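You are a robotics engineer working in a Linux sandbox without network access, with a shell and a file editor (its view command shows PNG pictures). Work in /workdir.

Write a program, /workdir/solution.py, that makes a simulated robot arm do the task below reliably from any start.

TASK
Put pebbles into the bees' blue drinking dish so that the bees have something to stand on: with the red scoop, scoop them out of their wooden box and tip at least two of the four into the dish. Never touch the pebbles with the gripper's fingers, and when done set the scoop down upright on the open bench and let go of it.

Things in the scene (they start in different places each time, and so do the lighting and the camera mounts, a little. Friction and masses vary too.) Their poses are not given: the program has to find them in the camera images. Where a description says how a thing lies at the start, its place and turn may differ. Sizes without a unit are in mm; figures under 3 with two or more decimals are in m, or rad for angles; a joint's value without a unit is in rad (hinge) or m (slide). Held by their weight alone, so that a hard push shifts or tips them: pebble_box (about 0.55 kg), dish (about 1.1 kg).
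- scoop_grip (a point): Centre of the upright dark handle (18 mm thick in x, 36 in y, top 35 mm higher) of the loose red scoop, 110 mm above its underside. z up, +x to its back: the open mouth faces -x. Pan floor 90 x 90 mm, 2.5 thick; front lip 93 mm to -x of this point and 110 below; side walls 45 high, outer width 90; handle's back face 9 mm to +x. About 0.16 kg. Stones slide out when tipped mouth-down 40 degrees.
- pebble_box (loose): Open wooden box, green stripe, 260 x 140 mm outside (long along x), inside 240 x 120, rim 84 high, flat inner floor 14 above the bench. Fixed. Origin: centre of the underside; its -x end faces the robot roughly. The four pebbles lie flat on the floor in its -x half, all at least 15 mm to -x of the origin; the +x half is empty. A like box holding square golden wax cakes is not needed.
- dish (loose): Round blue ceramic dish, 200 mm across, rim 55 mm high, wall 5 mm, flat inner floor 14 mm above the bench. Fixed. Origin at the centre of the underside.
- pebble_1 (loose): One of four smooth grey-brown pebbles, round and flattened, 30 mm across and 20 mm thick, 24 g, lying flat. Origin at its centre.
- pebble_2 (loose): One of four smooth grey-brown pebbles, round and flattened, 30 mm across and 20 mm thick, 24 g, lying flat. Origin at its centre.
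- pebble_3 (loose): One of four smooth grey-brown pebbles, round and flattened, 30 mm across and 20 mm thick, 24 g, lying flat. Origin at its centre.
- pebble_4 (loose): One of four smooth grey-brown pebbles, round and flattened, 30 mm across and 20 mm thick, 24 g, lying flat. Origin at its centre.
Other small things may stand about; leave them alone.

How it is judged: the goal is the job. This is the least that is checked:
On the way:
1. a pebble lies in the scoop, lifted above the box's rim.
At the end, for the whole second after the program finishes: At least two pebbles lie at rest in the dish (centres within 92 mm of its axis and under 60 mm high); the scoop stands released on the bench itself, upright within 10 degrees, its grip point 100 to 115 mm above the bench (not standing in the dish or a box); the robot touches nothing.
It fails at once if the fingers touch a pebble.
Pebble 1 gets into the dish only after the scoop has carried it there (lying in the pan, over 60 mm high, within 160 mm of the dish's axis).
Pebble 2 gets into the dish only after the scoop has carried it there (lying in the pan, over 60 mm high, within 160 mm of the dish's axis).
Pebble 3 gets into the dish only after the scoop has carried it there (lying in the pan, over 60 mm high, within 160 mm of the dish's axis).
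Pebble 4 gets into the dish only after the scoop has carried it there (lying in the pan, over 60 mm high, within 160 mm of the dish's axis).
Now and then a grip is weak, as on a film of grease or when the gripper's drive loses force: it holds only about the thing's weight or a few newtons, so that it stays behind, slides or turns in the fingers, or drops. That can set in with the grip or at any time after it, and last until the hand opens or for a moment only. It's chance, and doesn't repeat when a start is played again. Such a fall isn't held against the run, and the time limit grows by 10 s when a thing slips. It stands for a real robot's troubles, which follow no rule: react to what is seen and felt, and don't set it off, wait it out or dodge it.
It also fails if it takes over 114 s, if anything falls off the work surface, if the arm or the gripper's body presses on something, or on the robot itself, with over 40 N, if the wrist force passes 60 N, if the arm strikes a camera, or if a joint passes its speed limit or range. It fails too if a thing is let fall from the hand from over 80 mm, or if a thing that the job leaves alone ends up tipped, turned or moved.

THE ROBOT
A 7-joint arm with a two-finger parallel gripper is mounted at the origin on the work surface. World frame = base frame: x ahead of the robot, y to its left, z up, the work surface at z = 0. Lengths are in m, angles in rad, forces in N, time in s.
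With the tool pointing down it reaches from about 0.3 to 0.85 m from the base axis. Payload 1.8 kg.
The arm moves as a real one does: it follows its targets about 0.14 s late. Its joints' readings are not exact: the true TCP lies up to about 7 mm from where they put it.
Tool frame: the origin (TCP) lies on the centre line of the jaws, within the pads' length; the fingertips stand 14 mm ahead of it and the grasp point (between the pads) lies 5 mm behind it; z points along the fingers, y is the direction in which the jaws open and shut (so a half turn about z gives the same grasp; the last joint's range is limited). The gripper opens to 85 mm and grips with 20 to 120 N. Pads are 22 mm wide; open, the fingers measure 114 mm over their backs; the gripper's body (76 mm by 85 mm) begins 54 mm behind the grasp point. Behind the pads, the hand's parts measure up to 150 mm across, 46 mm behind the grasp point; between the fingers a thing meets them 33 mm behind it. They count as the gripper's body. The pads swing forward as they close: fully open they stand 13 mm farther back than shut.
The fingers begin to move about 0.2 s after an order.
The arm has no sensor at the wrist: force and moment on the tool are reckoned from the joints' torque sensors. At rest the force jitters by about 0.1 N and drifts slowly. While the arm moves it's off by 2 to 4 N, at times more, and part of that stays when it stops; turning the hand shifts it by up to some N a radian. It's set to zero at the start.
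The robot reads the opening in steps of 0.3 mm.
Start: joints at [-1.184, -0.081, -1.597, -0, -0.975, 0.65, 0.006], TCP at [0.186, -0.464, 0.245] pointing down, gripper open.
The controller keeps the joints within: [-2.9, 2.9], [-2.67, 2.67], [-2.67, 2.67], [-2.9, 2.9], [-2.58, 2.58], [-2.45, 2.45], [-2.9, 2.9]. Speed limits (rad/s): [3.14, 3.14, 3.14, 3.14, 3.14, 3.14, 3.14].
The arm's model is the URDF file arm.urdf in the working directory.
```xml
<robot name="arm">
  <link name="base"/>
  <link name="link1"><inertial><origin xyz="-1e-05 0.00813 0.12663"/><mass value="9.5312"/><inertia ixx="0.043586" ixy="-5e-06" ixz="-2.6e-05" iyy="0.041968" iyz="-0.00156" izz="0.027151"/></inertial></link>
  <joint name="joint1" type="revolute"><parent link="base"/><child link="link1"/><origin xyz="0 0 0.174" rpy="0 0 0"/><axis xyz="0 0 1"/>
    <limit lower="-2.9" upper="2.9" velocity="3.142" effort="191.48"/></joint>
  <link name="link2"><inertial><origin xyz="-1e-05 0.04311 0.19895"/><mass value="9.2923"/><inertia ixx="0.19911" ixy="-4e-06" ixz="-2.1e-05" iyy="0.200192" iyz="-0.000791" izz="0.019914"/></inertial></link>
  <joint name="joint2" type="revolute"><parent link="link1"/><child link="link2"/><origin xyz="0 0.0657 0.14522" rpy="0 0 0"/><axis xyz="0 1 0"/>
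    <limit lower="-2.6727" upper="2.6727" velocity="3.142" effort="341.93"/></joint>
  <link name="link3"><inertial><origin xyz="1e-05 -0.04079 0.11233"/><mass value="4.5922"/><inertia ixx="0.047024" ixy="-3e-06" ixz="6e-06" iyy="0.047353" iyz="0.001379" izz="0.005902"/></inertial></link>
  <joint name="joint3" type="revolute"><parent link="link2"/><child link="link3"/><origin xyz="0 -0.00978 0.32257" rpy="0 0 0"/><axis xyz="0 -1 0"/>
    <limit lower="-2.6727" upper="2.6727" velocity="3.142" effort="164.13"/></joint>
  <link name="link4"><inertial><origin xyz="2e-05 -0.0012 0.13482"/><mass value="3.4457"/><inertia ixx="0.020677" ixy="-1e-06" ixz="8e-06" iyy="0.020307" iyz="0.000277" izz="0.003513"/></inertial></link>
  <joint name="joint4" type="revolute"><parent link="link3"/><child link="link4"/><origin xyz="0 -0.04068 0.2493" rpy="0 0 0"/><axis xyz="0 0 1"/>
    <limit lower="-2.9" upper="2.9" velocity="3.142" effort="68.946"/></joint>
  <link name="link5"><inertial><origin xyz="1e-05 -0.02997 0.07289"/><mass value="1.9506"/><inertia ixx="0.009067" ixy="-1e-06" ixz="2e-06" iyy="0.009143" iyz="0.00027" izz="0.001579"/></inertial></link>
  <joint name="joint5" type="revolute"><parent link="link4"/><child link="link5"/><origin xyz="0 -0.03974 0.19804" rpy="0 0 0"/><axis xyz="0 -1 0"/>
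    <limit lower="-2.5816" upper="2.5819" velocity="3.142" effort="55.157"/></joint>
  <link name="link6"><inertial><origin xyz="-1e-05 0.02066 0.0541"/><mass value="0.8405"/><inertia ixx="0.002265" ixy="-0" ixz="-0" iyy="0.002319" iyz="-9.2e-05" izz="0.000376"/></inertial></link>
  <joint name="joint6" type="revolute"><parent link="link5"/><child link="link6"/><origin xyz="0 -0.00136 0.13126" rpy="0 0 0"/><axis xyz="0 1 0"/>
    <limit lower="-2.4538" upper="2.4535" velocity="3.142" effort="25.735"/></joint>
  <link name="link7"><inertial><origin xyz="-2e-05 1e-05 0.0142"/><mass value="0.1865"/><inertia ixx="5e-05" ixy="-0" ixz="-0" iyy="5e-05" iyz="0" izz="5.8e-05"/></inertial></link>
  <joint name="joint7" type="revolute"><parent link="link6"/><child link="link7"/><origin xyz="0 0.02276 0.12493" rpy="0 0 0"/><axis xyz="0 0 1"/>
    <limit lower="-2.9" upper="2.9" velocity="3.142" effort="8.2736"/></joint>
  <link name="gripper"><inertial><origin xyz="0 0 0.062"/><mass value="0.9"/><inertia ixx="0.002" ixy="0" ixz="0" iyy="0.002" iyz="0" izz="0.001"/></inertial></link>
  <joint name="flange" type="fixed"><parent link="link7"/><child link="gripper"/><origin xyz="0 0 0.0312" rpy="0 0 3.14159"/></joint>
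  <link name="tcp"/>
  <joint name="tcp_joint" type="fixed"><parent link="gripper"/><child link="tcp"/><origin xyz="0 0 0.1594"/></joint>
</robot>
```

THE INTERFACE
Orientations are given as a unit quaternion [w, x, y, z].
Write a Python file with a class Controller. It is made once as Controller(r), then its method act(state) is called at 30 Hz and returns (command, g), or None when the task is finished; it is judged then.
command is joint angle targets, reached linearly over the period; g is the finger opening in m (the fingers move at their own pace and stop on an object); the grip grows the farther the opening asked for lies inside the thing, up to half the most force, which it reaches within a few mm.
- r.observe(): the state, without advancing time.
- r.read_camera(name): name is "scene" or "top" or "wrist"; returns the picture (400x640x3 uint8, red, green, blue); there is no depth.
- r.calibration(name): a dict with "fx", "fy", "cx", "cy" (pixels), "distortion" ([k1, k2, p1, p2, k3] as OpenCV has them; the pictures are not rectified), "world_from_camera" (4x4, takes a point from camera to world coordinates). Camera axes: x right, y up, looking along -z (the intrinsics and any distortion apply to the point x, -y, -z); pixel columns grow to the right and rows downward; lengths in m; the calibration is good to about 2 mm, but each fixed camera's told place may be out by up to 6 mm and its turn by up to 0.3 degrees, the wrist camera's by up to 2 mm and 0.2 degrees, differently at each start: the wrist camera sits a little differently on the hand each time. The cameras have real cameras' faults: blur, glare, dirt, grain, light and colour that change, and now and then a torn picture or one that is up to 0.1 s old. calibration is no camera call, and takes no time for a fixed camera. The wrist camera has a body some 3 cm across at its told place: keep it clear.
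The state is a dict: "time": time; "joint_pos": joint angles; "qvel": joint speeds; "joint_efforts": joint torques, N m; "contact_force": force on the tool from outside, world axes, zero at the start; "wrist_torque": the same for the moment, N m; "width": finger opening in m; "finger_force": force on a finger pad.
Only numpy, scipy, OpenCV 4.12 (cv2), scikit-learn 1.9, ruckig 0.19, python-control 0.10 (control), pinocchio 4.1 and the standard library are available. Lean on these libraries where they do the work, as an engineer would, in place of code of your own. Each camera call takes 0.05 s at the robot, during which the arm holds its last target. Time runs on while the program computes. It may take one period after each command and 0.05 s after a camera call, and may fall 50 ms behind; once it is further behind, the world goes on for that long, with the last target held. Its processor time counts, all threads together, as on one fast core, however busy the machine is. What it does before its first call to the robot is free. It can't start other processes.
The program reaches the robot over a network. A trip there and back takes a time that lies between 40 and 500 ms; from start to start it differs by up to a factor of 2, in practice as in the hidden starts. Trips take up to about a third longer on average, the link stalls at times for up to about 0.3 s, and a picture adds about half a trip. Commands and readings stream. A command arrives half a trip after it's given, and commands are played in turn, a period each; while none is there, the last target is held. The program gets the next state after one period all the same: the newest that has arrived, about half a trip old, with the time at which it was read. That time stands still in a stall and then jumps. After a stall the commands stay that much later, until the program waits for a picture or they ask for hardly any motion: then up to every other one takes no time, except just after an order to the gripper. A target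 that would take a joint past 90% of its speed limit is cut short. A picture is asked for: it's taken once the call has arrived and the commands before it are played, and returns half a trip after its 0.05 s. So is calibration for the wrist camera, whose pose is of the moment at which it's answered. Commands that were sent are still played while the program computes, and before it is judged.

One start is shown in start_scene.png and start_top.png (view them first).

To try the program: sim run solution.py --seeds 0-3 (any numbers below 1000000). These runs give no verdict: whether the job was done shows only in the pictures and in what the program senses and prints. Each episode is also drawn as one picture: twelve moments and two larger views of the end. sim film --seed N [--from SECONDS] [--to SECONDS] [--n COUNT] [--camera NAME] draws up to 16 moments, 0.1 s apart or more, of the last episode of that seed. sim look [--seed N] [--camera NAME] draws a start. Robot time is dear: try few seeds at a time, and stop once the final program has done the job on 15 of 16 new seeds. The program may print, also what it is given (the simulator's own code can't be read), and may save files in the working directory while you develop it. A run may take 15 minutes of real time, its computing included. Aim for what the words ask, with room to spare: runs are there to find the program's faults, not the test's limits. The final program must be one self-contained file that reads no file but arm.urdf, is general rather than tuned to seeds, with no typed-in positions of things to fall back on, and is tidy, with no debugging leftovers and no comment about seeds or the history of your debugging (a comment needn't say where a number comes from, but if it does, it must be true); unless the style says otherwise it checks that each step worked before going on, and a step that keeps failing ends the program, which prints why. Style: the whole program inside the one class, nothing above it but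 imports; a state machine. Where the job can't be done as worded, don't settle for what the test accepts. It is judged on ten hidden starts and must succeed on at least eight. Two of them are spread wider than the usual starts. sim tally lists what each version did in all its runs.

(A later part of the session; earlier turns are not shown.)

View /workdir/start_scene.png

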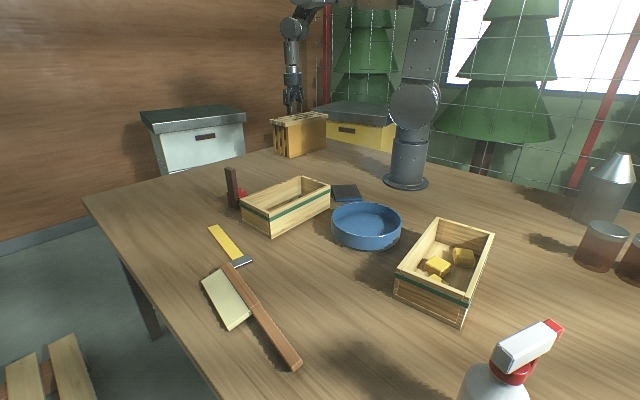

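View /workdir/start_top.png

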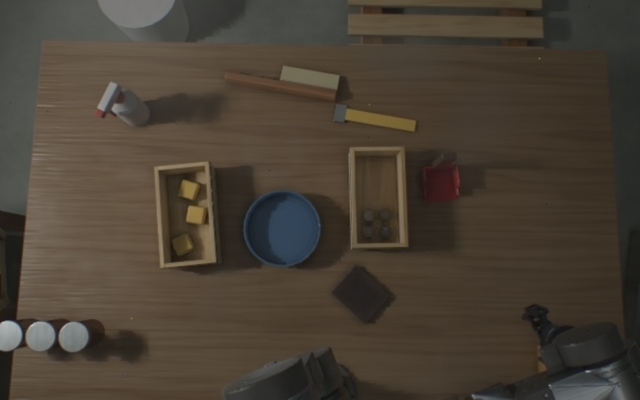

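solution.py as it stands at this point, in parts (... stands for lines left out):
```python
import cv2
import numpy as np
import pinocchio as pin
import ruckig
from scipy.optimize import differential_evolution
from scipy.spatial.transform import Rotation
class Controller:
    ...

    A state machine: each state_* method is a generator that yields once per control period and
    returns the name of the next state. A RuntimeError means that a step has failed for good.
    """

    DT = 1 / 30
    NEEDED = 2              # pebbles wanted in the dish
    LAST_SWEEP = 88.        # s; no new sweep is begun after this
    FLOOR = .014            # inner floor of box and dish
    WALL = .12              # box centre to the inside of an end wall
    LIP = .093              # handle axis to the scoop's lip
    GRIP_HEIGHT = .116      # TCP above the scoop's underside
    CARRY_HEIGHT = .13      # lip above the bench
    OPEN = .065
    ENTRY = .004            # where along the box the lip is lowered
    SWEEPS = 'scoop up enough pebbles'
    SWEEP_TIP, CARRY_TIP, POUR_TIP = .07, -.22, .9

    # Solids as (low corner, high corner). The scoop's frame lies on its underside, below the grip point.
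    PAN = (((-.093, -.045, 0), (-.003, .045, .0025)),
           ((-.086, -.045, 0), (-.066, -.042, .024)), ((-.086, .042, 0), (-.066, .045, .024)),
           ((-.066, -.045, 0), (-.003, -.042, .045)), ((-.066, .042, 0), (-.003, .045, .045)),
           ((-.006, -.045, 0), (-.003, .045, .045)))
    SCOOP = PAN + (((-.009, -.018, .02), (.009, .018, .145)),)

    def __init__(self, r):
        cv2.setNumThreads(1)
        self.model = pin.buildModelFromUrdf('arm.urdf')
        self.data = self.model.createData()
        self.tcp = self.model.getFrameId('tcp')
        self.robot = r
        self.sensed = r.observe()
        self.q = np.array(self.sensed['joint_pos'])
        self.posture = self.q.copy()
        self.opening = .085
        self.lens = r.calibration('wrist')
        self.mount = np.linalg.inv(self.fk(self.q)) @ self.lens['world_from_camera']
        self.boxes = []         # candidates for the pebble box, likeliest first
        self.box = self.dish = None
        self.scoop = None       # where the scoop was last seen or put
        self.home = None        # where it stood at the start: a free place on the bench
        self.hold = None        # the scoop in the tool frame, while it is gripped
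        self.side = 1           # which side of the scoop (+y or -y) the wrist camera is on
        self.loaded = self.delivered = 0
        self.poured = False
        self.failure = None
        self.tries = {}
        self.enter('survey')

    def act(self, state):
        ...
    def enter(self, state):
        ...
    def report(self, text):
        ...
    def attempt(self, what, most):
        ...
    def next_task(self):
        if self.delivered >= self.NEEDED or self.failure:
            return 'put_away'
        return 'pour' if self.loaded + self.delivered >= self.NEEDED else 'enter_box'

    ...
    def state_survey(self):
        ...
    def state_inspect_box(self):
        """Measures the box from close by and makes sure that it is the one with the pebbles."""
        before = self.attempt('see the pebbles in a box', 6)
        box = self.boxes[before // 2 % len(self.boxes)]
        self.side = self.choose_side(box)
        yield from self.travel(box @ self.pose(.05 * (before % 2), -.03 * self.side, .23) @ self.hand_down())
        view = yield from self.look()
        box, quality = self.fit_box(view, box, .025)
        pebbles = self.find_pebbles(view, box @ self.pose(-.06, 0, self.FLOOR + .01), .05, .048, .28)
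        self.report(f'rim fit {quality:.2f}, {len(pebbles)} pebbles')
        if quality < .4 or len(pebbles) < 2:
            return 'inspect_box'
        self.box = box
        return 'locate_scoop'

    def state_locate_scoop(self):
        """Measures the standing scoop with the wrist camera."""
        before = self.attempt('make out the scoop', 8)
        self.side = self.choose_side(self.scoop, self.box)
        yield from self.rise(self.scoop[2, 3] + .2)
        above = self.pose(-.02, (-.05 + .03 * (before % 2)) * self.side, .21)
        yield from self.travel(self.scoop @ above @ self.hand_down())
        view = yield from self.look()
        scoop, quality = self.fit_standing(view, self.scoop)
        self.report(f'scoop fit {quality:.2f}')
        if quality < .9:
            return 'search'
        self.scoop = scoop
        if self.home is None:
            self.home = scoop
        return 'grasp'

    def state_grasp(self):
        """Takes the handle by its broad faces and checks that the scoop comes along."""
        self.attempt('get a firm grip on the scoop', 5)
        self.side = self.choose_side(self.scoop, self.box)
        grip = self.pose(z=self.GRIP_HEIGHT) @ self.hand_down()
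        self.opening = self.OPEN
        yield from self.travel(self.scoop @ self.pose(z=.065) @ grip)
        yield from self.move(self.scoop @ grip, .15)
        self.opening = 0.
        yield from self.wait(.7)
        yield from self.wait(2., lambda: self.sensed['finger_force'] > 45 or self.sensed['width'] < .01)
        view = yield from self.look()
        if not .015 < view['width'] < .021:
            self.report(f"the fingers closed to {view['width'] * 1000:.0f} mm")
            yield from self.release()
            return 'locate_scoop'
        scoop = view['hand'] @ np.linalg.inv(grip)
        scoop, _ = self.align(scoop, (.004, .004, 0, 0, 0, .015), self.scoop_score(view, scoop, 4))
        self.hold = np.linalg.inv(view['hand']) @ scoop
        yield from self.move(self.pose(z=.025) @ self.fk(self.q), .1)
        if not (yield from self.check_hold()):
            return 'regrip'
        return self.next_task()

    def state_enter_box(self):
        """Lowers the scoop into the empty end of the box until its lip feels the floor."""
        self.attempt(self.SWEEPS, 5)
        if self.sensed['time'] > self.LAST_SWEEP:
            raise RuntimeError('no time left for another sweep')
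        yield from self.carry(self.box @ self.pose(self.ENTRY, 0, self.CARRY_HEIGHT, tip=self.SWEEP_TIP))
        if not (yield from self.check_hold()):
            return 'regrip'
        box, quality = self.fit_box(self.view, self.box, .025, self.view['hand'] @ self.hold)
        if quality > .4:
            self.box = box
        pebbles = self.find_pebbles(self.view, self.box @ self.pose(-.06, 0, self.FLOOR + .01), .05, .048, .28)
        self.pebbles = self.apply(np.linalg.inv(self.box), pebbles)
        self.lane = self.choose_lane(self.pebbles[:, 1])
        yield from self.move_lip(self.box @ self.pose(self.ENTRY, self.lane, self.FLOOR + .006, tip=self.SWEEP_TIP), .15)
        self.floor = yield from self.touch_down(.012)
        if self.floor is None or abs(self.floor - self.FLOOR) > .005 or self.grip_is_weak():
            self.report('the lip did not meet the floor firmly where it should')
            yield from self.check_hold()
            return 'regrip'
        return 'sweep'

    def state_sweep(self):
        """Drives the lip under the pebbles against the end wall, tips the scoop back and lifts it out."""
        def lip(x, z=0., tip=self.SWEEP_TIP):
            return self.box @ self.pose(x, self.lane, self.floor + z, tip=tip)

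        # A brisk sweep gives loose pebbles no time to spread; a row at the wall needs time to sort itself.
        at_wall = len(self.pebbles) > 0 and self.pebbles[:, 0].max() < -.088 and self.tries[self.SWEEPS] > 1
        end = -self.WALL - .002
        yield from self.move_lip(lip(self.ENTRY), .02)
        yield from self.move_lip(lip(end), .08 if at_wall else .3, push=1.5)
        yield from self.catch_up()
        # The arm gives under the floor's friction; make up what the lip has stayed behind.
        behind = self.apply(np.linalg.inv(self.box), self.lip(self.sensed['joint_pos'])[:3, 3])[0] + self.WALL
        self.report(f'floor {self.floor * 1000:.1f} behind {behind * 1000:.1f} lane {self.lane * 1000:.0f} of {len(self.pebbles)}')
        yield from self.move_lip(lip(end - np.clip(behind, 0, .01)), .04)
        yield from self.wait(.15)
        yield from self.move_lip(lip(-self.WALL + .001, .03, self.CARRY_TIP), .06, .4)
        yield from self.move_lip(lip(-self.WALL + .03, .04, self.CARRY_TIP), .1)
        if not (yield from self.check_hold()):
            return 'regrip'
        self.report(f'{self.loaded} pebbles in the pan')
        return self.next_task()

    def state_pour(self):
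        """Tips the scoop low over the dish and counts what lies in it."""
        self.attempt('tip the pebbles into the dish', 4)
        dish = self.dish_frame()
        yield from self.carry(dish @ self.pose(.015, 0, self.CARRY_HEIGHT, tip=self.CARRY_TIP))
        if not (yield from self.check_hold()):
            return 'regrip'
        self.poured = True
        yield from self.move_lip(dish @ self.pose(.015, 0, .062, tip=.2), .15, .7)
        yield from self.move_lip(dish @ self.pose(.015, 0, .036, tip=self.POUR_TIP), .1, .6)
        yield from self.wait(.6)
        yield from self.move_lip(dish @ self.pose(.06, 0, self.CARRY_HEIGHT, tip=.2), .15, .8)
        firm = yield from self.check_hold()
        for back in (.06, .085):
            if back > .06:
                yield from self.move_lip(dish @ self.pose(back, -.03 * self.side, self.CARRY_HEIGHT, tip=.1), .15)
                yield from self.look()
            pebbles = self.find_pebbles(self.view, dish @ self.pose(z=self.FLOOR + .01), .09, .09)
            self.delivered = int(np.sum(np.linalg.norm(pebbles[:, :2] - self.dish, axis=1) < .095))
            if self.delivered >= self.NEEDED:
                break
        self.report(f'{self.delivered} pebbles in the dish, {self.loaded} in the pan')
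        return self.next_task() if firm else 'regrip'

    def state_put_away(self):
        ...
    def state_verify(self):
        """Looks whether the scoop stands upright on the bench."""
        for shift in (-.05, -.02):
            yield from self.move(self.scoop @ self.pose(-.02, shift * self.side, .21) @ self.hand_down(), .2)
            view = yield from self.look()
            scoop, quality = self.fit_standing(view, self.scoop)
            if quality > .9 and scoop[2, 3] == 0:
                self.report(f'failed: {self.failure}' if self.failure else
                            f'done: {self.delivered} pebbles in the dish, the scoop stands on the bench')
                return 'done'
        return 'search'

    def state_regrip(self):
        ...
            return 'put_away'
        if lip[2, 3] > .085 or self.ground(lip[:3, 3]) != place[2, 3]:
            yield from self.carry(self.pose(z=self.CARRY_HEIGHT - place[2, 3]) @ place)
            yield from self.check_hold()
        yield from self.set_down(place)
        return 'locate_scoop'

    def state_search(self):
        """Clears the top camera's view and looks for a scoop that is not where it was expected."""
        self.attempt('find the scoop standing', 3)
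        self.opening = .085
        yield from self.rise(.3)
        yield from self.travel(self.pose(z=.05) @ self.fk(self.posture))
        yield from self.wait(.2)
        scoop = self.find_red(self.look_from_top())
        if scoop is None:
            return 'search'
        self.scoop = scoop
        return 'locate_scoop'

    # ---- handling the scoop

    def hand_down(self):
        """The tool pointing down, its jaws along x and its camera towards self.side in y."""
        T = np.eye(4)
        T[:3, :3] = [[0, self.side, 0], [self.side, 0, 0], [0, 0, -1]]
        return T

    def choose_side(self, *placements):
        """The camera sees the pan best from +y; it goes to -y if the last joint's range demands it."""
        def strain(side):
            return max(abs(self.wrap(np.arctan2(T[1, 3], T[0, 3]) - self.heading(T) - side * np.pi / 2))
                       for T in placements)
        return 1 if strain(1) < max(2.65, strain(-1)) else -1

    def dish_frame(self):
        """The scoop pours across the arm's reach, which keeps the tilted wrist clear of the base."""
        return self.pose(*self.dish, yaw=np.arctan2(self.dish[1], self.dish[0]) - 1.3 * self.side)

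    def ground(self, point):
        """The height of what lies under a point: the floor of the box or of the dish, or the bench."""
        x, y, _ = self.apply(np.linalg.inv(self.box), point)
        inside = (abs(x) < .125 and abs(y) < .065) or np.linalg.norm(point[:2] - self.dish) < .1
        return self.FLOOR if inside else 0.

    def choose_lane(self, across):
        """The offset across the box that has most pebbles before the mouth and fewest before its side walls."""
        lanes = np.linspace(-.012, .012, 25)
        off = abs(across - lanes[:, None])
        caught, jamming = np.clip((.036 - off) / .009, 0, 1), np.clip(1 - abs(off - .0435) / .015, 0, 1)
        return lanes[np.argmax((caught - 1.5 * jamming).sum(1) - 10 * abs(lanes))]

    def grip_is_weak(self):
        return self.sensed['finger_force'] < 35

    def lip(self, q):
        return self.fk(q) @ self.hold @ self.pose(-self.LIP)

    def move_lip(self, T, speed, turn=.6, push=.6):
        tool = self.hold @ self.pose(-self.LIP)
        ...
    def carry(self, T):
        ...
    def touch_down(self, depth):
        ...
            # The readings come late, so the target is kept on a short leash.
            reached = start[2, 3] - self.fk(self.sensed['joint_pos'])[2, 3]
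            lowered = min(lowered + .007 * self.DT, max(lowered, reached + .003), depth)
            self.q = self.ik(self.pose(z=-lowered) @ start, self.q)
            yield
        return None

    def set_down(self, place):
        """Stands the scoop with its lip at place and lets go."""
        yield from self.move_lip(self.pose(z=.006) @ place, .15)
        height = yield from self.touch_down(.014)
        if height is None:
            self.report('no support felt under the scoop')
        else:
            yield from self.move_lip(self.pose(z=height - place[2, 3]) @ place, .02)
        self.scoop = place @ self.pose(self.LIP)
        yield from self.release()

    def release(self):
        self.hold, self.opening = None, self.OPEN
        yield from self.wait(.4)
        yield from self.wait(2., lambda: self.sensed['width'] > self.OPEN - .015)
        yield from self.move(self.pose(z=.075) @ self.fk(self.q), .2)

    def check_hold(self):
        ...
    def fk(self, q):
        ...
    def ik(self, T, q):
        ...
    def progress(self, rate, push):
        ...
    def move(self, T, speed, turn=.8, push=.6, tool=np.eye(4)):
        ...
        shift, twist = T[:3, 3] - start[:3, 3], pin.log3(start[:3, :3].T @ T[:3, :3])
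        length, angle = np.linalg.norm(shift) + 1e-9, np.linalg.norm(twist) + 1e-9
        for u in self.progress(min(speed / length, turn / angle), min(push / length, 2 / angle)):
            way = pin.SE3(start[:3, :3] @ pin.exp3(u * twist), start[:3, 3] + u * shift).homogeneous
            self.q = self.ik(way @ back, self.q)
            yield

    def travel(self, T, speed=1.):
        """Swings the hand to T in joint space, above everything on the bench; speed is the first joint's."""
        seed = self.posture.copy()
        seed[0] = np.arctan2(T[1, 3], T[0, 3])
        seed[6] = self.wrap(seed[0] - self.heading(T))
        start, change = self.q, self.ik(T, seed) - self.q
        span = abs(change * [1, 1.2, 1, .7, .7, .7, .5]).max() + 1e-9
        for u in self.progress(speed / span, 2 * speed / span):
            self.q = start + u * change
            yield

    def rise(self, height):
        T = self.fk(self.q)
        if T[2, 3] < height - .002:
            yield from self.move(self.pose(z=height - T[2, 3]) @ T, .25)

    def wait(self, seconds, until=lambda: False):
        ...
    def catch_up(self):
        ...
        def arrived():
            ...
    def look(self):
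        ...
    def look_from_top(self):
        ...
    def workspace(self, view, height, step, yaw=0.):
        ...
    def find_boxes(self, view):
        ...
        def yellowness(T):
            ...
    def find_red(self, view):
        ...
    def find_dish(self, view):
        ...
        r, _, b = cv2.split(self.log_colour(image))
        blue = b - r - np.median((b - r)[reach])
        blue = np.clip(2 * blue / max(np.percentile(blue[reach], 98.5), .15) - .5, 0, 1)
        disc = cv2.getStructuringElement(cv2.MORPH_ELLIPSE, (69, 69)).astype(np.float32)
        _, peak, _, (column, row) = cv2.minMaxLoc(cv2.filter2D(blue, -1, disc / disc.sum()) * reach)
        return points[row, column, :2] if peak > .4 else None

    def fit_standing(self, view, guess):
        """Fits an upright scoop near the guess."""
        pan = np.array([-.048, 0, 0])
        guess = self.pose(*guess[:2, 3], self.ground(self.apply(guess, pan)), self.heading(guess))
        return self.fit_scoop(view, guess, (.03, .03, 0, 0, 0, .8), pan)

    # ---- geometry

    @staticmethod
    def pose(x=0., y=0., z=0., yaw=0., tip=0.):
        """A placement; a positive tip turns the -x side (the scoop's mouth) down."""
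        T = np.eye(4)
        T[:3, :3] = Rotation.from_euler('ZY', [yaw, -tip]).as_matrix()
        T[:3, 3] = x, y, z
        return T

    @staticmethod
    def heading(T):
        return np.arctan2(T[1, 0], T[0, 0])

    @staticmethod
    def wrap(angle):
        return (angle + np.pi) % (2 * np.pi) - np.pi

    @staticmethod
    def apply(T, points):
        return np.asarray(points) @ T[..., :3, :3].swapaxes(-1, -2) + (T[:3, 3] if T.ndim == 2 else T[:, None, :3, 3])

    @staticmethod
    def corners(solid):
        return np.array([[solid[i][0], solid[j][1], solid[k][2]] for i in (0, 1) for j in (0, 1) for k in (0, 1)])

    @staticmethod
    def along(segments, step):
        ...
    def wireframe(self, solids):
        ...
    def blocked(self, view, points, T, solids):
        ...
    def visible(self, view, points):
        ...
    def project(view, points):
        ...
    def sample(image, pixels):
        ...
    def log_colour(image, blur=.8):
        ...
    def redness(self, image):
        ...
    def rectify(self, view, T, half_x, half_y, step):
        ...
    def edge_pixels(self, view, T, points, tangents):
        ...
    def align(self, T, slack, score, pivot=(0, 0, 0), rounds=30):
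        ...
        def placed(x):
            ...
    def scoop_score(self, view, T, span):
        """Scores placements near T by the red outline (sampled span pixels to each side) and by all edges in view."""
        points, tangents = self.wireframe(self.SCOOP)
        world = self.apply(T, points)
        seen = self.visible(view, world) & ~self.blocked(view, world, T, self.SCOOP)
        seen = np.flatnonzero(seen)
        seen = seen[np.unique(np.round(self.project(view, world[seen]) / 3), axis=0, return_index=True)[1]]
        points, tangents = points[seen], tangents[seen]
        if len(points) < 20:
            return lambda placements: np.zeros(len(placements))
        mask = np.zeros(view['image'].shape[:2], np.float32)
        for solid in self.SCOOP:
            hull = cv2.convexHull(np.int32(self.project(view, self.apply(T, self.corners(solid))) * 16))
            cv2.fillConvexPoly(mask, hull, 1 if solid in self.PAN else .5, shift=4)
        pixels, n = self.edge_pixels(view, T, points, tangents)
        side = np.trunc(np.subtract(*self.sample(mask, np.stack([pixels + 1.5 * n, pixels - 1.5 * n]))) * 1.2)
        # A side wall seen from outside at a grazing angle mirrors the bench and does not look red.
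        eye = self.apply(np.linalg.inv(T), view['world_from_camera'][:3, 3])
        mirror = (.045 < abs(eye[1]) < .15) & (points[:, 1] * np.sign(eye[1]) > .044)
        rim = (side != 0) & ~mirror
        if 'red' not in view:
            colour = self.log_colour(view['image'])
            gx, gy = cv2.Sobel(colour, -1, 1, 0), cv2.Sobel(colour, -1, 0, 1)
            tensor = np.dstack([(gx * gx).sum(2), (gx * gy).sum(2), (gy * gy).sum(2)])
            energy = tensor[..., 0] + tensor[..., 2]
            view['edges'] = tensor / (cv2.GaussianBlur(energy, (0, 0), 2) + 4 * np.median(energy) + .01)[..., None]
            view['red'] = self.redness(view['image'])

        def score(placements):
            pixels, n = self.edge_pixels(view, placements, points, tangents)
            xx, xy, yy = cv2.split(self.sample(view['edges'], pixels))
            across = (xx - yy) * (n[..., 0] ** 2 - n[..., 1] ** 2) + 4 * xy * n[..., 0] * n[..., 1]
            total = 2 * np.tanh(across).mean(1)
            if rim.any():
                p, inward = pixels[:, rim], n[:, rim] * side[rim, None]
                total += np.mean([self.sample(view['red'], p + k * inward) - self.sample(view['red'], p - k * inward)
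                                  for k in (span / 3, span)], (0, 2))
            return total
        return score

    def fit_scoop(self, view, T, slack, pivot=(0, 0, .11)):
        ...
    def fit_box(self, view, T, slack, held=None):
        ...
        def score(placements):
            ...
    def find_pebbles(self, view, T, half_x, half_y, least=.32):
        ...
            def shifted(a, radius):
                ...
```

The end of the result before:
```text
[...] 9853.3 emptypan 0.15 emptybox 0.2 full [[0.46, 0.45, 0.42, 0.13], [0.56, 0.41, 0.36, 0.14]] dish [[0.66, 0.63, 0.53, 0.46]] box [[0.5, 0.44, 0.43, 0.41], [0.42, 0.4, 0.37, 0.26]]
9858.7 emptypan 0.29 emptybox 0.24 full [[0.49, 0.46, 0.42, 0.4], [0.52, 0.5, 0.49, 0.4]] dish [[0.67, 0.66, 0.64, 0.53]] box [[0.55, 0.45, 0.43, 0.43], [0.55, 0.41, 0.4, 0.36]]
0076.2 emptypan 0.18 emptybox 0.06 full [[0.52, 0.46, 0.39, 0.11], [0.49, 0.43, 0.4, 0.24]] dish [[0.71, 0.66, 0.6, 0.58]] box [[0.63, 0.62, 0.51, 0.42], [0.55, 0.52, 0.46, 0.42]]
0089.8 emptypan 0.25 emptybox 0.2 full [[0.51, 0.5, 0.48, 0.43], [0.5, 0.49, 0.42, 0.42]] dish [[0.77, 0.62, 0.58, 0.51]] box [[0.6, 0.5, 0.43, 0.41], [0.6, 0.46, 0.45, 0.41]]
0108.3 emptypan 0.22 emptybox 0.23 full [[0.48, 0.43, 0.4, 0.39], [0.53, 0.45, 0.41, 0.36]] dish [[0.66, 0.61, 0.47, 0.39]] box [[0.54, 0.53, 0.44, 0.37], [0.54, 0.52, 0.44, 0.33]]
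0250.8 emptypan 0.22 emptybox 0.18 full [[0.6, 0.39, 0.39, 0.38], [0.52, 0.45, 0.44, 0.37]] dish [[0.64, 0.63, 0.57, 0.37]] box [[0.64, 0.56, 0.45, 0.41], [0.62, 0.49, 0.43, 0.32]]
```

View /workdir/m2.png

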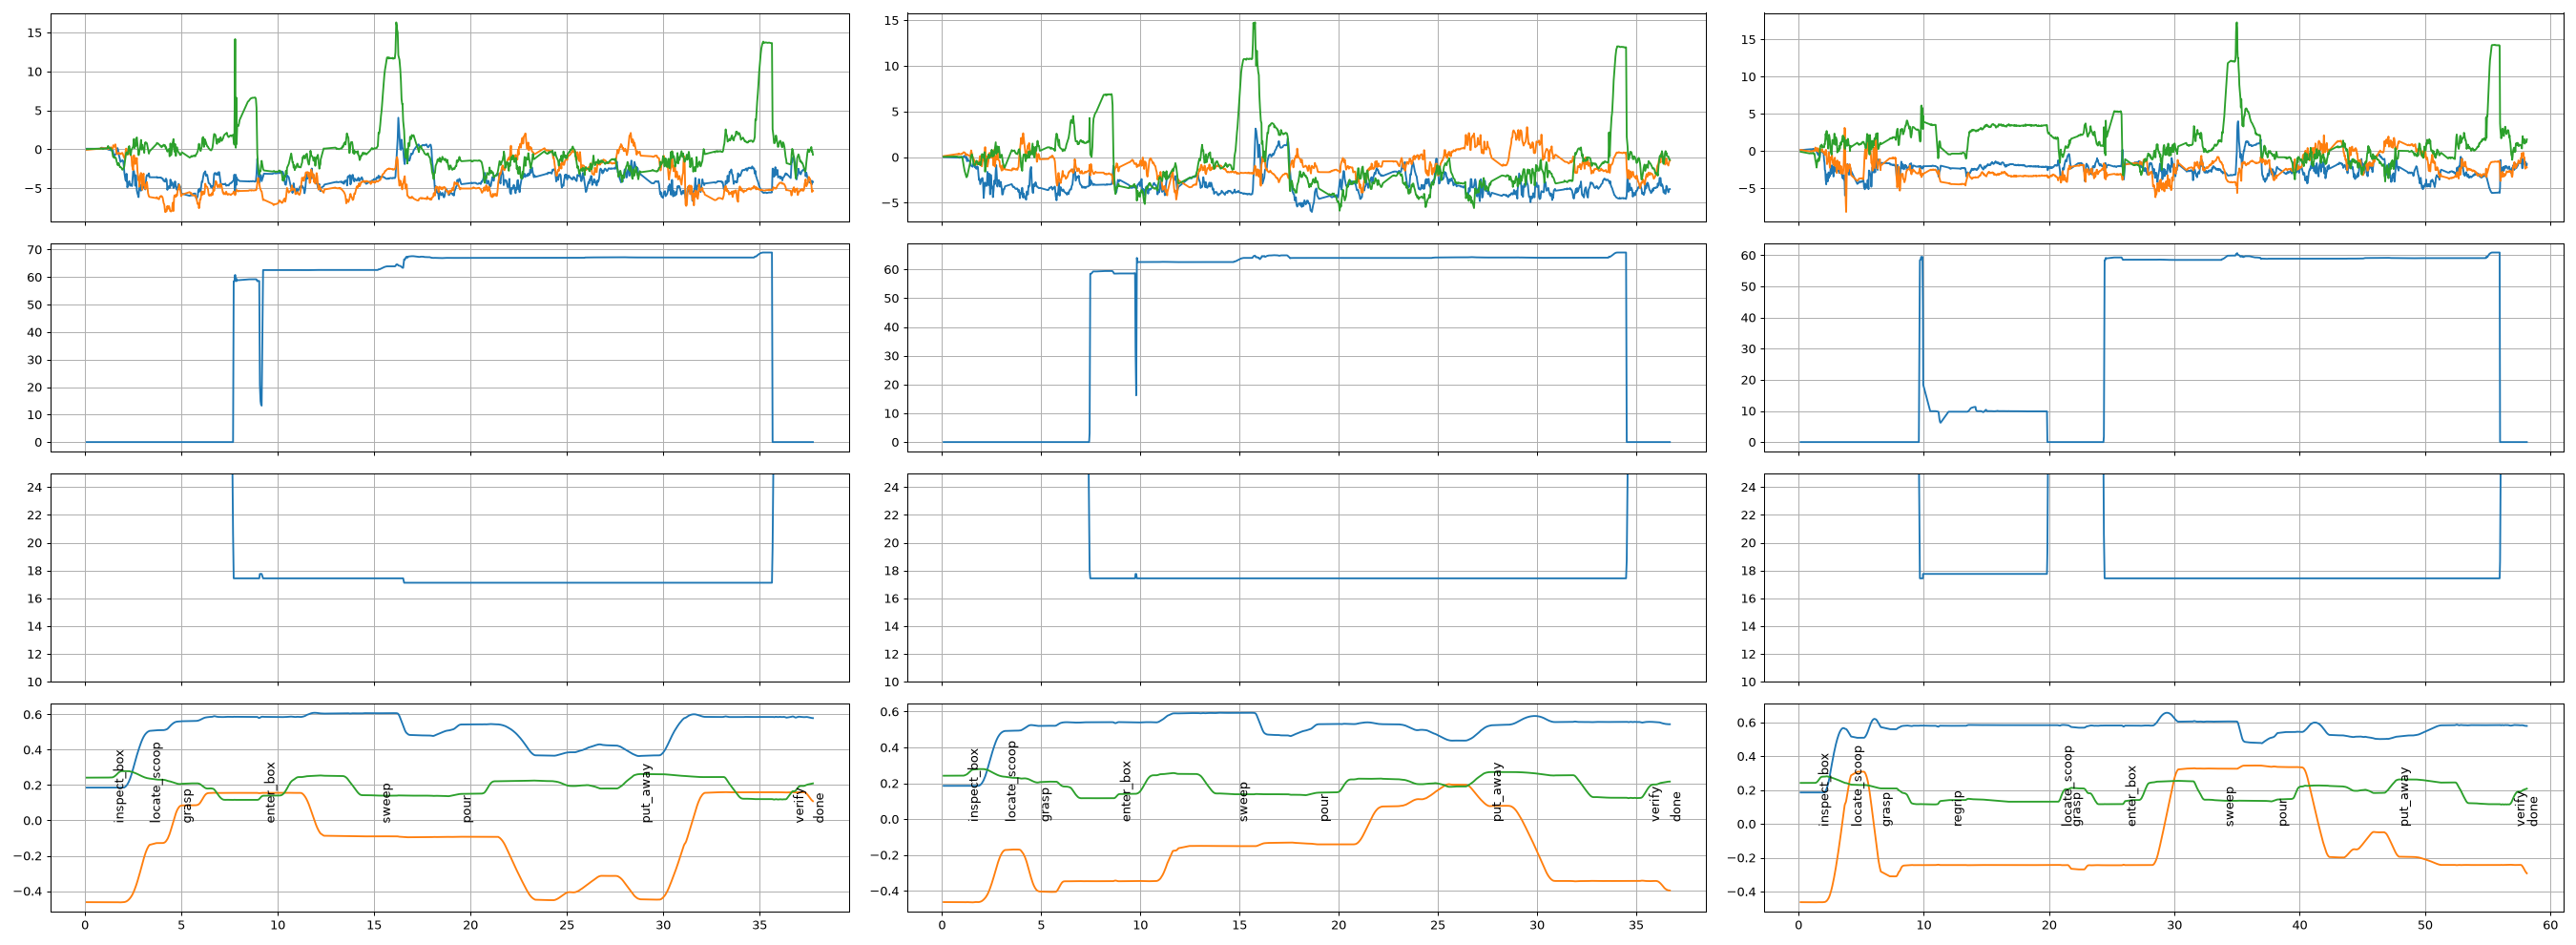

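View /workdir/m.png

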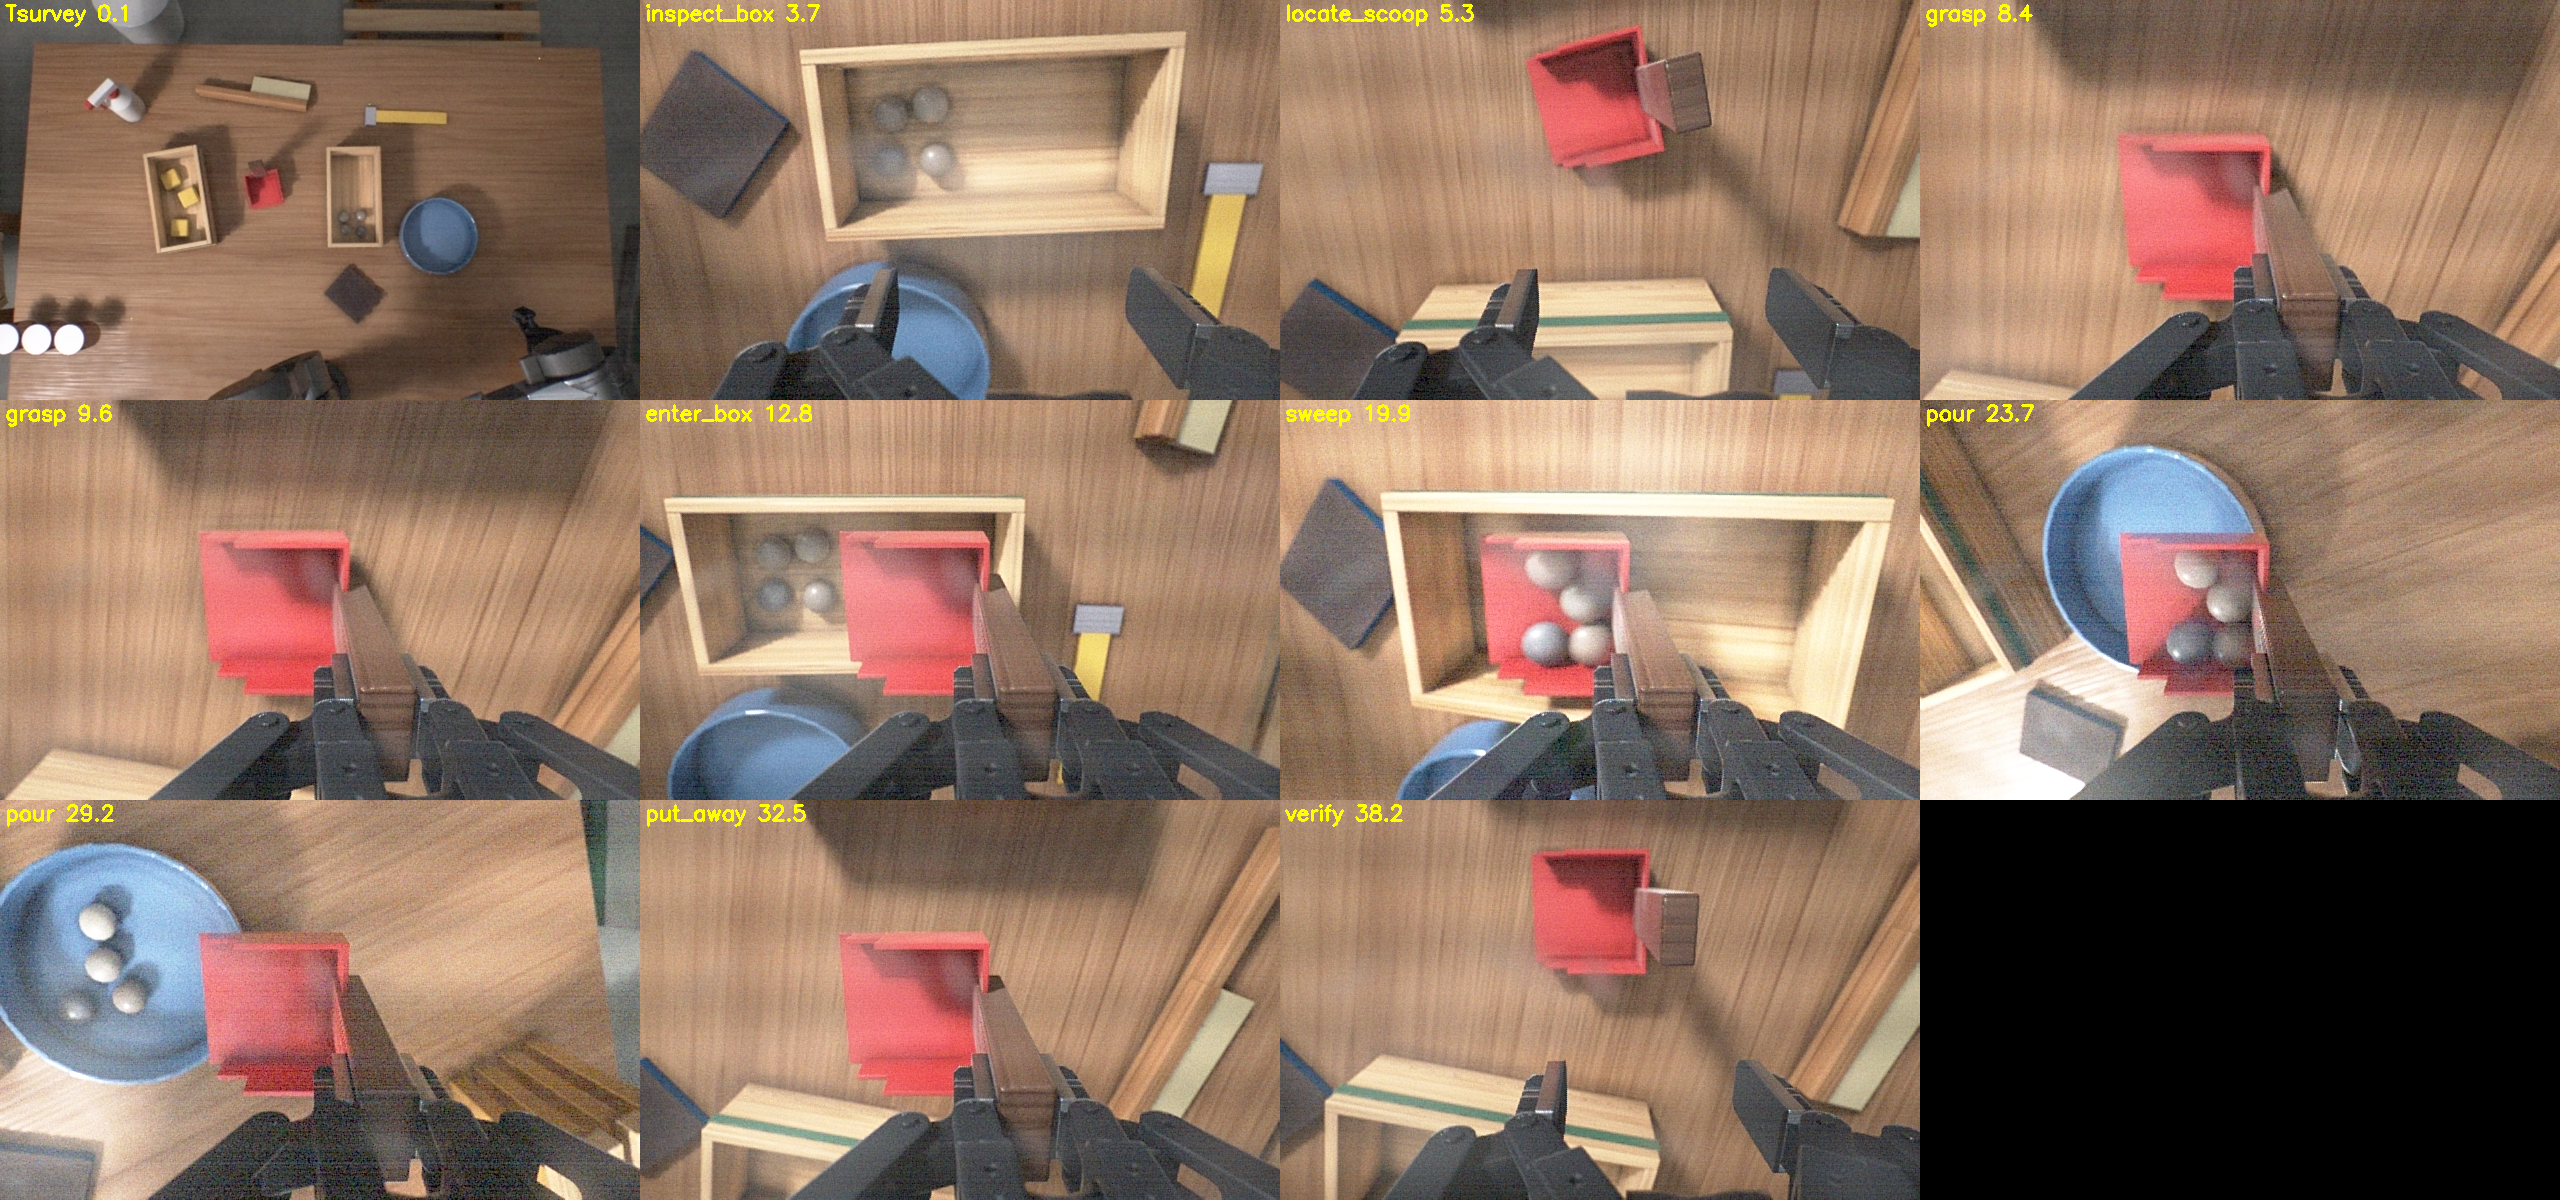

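```bash
cd /workdir; cp solution.py dev/v2.py; python - <<'E'
s=open('solution.py').read()
def rep(a,b):
    global s
    assert s.count(a)==1,a
    s=s.replace(a,b)
def between(a,b,new):
    global s
    i=s.index(a); j=s.index(b,i); s=s[:i]+new+s[j:]
rep("LAST_SWEEP = 88. ","LAST_SWEEP = 78. ")
rep("        self.poured = False\n","        self.poured = False\n        self.sweeps = 0         # since the last pour\n")
rep("        self.poured = True\n","        self.poured, self.sweeps = True, 0\n")
rep("""        return 'pour' if self.loaded + self.delivered >= self.NEEDED else 'enter_box'
""","""        # Glare can hide a load, so after two sweeps the pan is emptied whatever it seems to hold.
        return 'pour' if self.loaded + self.delivered >= self.NEEDED or self.sweeps >= 2 else 'enter_box'
""")
rep("self.attempt(self.SWEEPS, 5)","self.attempt('scoop up enough pebbles', 5)")
rep("    SWEEPS = 'scoop up enough pebbles'\n","")
rep("""        at_wall = len(self.pebbles) > 0 and self.pebbles[:, 0].max() < -.088 and self.tries[self.SWEEPS] > 1
""","""        at_wall = (self.sweeps or self.poured) and (self.pebbles[:, 0] < -.088).all()
        self.sweeps += 1
""")
rep("""        self.lane = self.choose_lane""","""        if len(pebbles) == 0 and self.sweeps:
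            return 'pour'
        self.lane = self.choose_lane""")
rep("self.FLOOR + .006, tip=self.SWEEP_TIP), .15)\n        self.floor = yield from self.touch_down(.012)","self.FLOOR + .008, tip=self.SWEEP_TIP), .15)\n        self.floor = yield from self.touch_down(.014)")
rep("abs(self.floor - self.FLOOR) > .005","abs(self.floor - self.FLOOR) > .006")
rep("        self.box = box\n        return 'locate_scoop'","        self.box = self.boxes[which] = box\n        return 'locate_scoop'")
rep("        box = self.boxes[before // 2 % len(self.boxes)]\n","        which = before // 2 % len(self.boxes)\n        box = self.boxes[which]\n")
between("        self.opening = self.OPEN\n        yield from self.travel(self.scoop","        scoop = view['hand'] @ np.linalg.inv(grip)","""        self.opening = self.OPEN
        yield from self.travel(self.scoop @ self.pose(z=.065) @ grip)
        yield from self.move(self.scoop @ grip, .15)
        yield from self.close()
        view = yield from self.look()
        if not .015 < view['width'] < .021 or self.grip_is_weak():
            self.report(f"poor grip: {view['width'] * 1000:.0f} mm wide, {self.sensed['finger_force']:.0f} N")
            yield from self.release()
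            return 'locate_scoop'
""")
rep("    def release(self):","""    def close(self):
        self.opening = 0.
        yield from self.wait(.7)
        yield from self.wait(1.5, lambda: self.sensed['finger_force'] > 5 or self.sensed['width'] < .01)

    def release(self):""")
rep("        yield from self.move(self.pose(z=.075) @ self.fk(self.q), .2)","        yield from self.move(self.fk(self.q) @ self.pose(z=-.075), .2)")
rep("""    def set_down(self, place):
        \"\"\"Stands the scoop with its lip at place and lets go.\"\"\"
        yield from self.move_lip(self.pose(z=.006) @ place, .15)
        height = yield from self.touch_down(.014)
""","""    def set_down(self, place, doubt=.008):
        \"\"\"Stands the scoop with its lip at place and lets go; its height in the hand is known to within doubt.\"\"\"
        yield from self.move_lip(self.pose(z=doubt) @ place, .15)
        height = yield from self.touch_down(2 * doubt)
""")
between("    def state_search","    # ---- handling",'''    def state_search(self):
        """Finds a scoop that is not where it was expected, however it has come to rest."""
        self.attempt('find the scoop and stand it up', 4)
        yield from self.rise(.3)
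        self.opening = .085
        yield from self.travel(self.pose(z=.05) @ self.fk(self.posture))
        yield from self.wait(.2)
        guess = self.find_red(self.look_from_top())
        if guess is None:
            return 'search'
        views = []
        self.side = self.choose_side(guess)
        for x, y in ((-.09, -.07), (-.01, 0.)):
            yield from self.travel(guess @ self.pose(x, y * self.side, .28) @ self.hand_down())
            views.append((yield from self.look()))
        scoop, quality = self.fit_anyhow(views, self.apply(guess, self.PAN_CENTRE))
        lean = np.arccos(np.clip(scoop[2, 2], -1, 1))
        self.report(f'scoop fit {quality:.2f}, leaning {np.degrees(lean):.0f} degrees at {scoop[:3, 3].round(3)}')
        if quality < .8:
            return 'search'
        self.scoop = scoop
        standing = lean < .08 and abs(scoop[2, 3] - self.ground(self.apply(scoop, self.PAN_CENTRE))) < .008
        return 'locate_scoop' if standing or self.home is None else 'rescue'

    def state_rescue(self):
        """Picks up a fallen or leaning scoop and stands it on the bench."""
        grip, opening = self.choose_rescue_grip()
        self.opening = opening
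        yield from self.travel(self.pose(z=.12) @ self.scoop @ grip @ self.pose(z=-.06))
        yield from self.move(self.scoop @ grip @ self.pose(z=-.06), .2)
        yield from self.move(self.scoop @ grip, .08)
        yield from self.close()
        yield from self.wait(.3)
        if self.sensed['width'] < .015:
            self.report('missed the handle')
            yield from self.release()
            return 'search'
        self.hold = np.linalg.inv(grip)
        yield from self.rise(max(.27, self.fk(self.q)[2, 3] + .1), .1)
        yield from self.travel(self.pose(z=.15) @ self.home @ grip, .55)
        view = yield from self.look()
        scoop, quality = self.fit_scoop(view, view['hand'] @ self.hold, (.008, .008, .01, .15, .15, .1))
        if quality > 1.2:
            self.hold = np.linalg.inv(view['hand']) @ scoop
        yield from self.set_down(self.home @ self.pose(-self.LIP), .015)
        return 'verify' if self.next_task() == 'put_away' else 'locate_scoop'

''')
rep("""    def rise(self, height):""","""    def rise(self, height, speed=.25):""")
rep("self.pose(z=height - T[2, 3]) @ T, .25)","self.pose(z=height - T[2, 3]) @ T, speed)")
rep("    def dish_frame",'''    def choose_rescue_grip(self):
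        """The most upright grip on the fallen scoop's handle that is in reach and clear of bench and rims."""
        options = []
        for quarter in range(4):
            opening = .045 if quarter % 2 == 0 else .062
            hand, _ = self.along([((x, y * near, z0), (x, y * far, z1)) for y in (1, -1) for width, near, far, z0, z1 in (
                (.011, opening / 2, opening / 2 + .014, .012, .012), (.014, opening / 2 + .014, .075, .01, -.05),
                (.038, 0, .043, -.06, -.06), (.038, .043, .043, -.06, -.16)) for x in (width, -width)], .005)
            hand = np.vstack([hand, self.mount[:3, 3] + self.corners(((-.025,) * 3, (.025,) * 3))])
            for slant in np.arange(-1., 1.1, .25):
                grip = self.pose(z=self.GRIP_HEIGHT + .002, yaw=quarter * np.pi / 2) @ self.hand_down() @ self.pose(tip=slant)
                pick = self.scoop @ grip
                points = np.vstack([self.apply(pick @ self.pose(z=-back), hand) for back in (0, .03, .06)])
                if pick[2, 2] < -.5 and (points[:, 2] > self.skyline(points) + .002).all():
                    options.append((np.arccos(max(-1, min(1, -pick[2, 2]))) + .8 * abs(slant) + .3 * (quarter % 2), grip, opening))
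        for _, grip, opening in sorted(options, key=lambda option: option[0]):
            try:
                for T in (self.scoop, self.pose(z=.17) @ self.scoop, self.home, self.pose(z=.15) @ self.home):
                    self.joints_for(T @ grip)
                return grip, opening
            except RuntimeError:
                continue
        raise RuntimeError('the scoop has fallen where its handle cannot be gripped')

    def skyline(self, points):
        """The height of bench, floors and (slightly widened) rims under the points."""
        radius = np.linalg.norm(points[:, :2] - self.dish, axis=1)
        height = np.select([radius < .085, radius < .11], [self.FLOOR, .055])
        for box in self.boxes:
            beyond = (abs(self.apply(np.linalg.inv(box), points)[:, :2]) - (.12, .06)).max(1)
            height = np.maximum(height, np.select([beyond < -.005, beyond < .015], [self.FLOOR, .084]))
        return height

    def dish_frame''')
between("    def travel(","        span = abs",'''    def joints_for(self, T):
        seed = self.posture.copy()
        seed[0] = np.arctan2(T[1, 3], T[0, 3])
        upright = Rotation.align_vectors([0, 0, -1], T[:3, 2])[0].as_matrix() @ T[:3, :3]
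        seed[6] = self.wrap(seed[0] - self.heading(upright))
        return self.ik(T, seed)

    def travel(self, T, speed=1.):
        """Swings the hand to T in joint space, above everything on the bench; speed is the first joint's."""
        start, change = self.q, self.joints_for(T) - self.q
''')
between("    def fit_standing","    # ---- geometry",'''    def fit_standing(self, view, guess):
        """Fits an upright scoop near the guess."""
        guess = self.pose(*guess[:2, 3], self.ground(self.apply(guess, self.PAN_CENTRE)), self.heading(guess))
        return self.fit_scoop(view, guess, (.03, .03, 0, 0, 0, .8), self.PAN_CENTRE)

    def fit_anyhow(self, views, near):
        """Fits a scoop in any attitude, its pan near the given point, by thinning out a field of guesses."""
        def redness_at(placements):
            return sum(self.sample(red, self.project(view, placements[:, None, :3, 3]))[:, 0] for view, red in zip(views, reds))

        def improve(T, slack, span, rounds):
            scores = [self.scoop_score(view, T, span) for view in views]
            return self.align(T, slack, lambda P: np.mean([score(P) for score in scores], 0), self.PAN_CENTRE, rounds)

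        reds = [cv2.GaussianBlur(self.redness(view['image']), (0, 0), 25) for view in views]
        centre, _ = self.align(self.pose(*near[:2], .07), (.05, .05, .05, 0, 0, 0), redness_at)
        attitudes = [(0, 0), (0, .7), (0, -.7), (.7, 0), (-.7, 0), (0, 1.57), (0, -1.4), (0, -2.1), (1.7, 0), (-1.7, 0)]
        field = []
        for roll, pitch in attitudes:
            for yaw in np.arange(12) * np.pi / 6:
                T = centre.copy()
                T[:3, :3] = Rotation.from_euler('ZYX', [yaw, pitch, roll]).as_matrix()
                field.append((T @ self.pose(*-self.PAN_CENTRE), 0))
        for keep, shift, turn, span, rounds in ((120, .012, .2, 14, 1), (30, .015, .3, 10, 10), (8, .01, .2, 6, 25), (3, .004, .08, 4, 40)):
            field = [improve(T, (shift,) * 3 + (turn,) * 3, span, rounds) for T, _ in field[:keep]]
            field.sort(key=lambda fit: -fit[1])
        return field[0]

''')
rep("    def __init__","    PAN_CENTRE = np.array([-.045, 0, .018])\n\n    def __init__")
s=s.replace(".145)),)\n\n    PAN_CENTRE",".145)),)\n    PAN_CENTRE")
rep("        self.robot = r\n","        self.edges = self.wireframe(self.SCOOP)\n        self.robot = r\n")
rep("        points, tangents = self.wireframe(self.SCOOP)\n","        points, tangents = self.edges\n")
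rep("""        self.scoop = scoop
        if self.home is None:
            self.home = scoop
        return 'grasp'""","""        self.scoop = scoop
        if self.home is None:
            self.home = scoop
        return 'verify' if self.next_task() == 'put_away' and self.on_open_bench(scoop) else 'grasp'""")
rep("quality > .9 and scoop[2, 3] == 0:","quality > .9 and self.on_open_bench(scoop):")
rep("    def dish_frame",'''    def on_open_bench(self, scoop):
        return not self.skyline(self.apply(scoop, [self.PAN_CENTRE])).any()

    def dish_frame''')
open('solution.py','w').write(s)
E
cat > dev/inj.py <<'E'

_Base2=Controller
class Controller(_Base2):
    def act(s,st):
        out=super().act(st)
        if out is None: return out
        if not hasattr(s,'_k'): s._k=0; s._in=0
        if s._k==0 and s.hold is not None:
            lip=s.lip(s.q); b=s.apply(np.linalg.inv(s.box),lip[:3,3])
            if COND: s._k=1; print('INJECT',st['time'],lip[:3,3])
        if 0<s._k<12:
            s._k+=1; return out[0],.03
        return out
E
cat > dev/inj.sh <<'E'
cd /workdir; (cat solution.py dev/wrap.py; sed "s/COND/$2/" dev/inj.py) > dev/injected_$1.py; sim run dev/injected_$1.py --seeds $1-$1 > o_$1.txt 2>&1
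E
bash dev/inj.sh 1 "s.state=='pour' and lip[2,0]>.7"; bash dev/inj.sh 2 "s.state=='enter_box' and abs(b[1])<.06"; cat o_1.txt o_2.txt
```

```text
seed 1: ran (48.06 s, 3.66 s of it while the program computed)
  peaks (forces smoothed over 0.04 s; joint_speed as a share of its limit): {'wrist_N': 14.13, 'joint_speed': 0.34}
  printed:
      4.0 s inspect_box: rim fit 0.88, 4 pebbles
      6.1 s locate_scoop: scoop fit 1.66
      9.1 s grasp: poor grip: 18 mm wide, 16 N
     12.2 s locate_scoop: scoop fit 1.76
     16.3 s grasp: hold 1.77 1.76 shift 3.5 force 58 width 17.4
     19.9 s enter_box: hold 1.85 1.83 shift 1.7 force 58 width 17.4
     24.9 s sweep: floor 13.8 behind 0.7 lane 0 of 4
     27.8 s sweep: hold 1.51 1.51 shift 3.0 force 59 width 17.4
     27.8 s sweep: 4 pebbles in the pan
     30.9 s pour: hold 1.76 1.76 shift 3.6 force 59 width 17.4
    INJECT 33.2083 [0.43613426 0.32818186 0.04013411]
     34.2 s pour: the scoop has left the fingers
     43.8 s search: scoop fit 1.01, leaning 86 degrees at [0.388 0.372 0.04 ]
     43.8 s rescue: giving up: the scoop has fallen where its handle cannot be gripped
    LOG data/r_1799220977.7.pkl
seed 1 drawn, picture: /workdir/pics/film_24_1.png
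1 run
seed 2: ran (80.48 s, 5.9 s of it while the program computed)
  peaks (forces smoothed over 0.04 s; joint_speed as a share of its limit): {'wrist_N': 14.61, 'joint_speed': 0.37}
  printed:
      4.6 s inspect_box: rim fit 0.81, 4 pebbles
      6.3 s locate_scoop: scoop fit 1.69
     10.4 s grasp: hold 1.71 1.75 shift 1.9 force 59 width 17.4
    INJECT 12.25 [0.44218069 0.32866555 0.13113703]
     13.3 s enter_box: hold 0.18 0.64 shift 50.3 force 0 width 0.0
     13.4 s enter_box: the scoop has left the fingers
     21.9 s search: scoop fit 1.67, leaning 60 degrees at [0.503 0.35  0.058]
     44.3 s locate_scoop: scoop fit 1.75
     48.3 s grasp: hold 1.71 1.71 shift 4.1 force 58 width 17.4
     51.3 s enter_box: hold 1.59 1.58 shift 1.7 force 58 width 17.4
     56.1 s sweep: floor 14.0 behind 1.5 lane 0 of 2
     58.9 s sweep: hold 1.58 1.57 shift 2.4 force 61 width 17.4
     58.9 s sweep: 3 pebbles in the pan
     63.9 s pour: hold 1.80 1.80 shift 1.4 force 61 width 17.4
     69.4 s pour: hold 1.82 1.83 shift 0.9 force 61 width 17.4
     69.4 s pour: 4 pebbles in the dish, 0 in the pan
     72.7 s put_away: hold 1.81 1.80 shift 1.4 force 61 width 17.4
     79.0 s verify: done: 4 pebbles in the dish, the scoop stands on the bench
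    LOG data/r_1799221305.4.pkl
seed 2 drawn, picture: /workdir/pics/film_25_2.png
1 run
```

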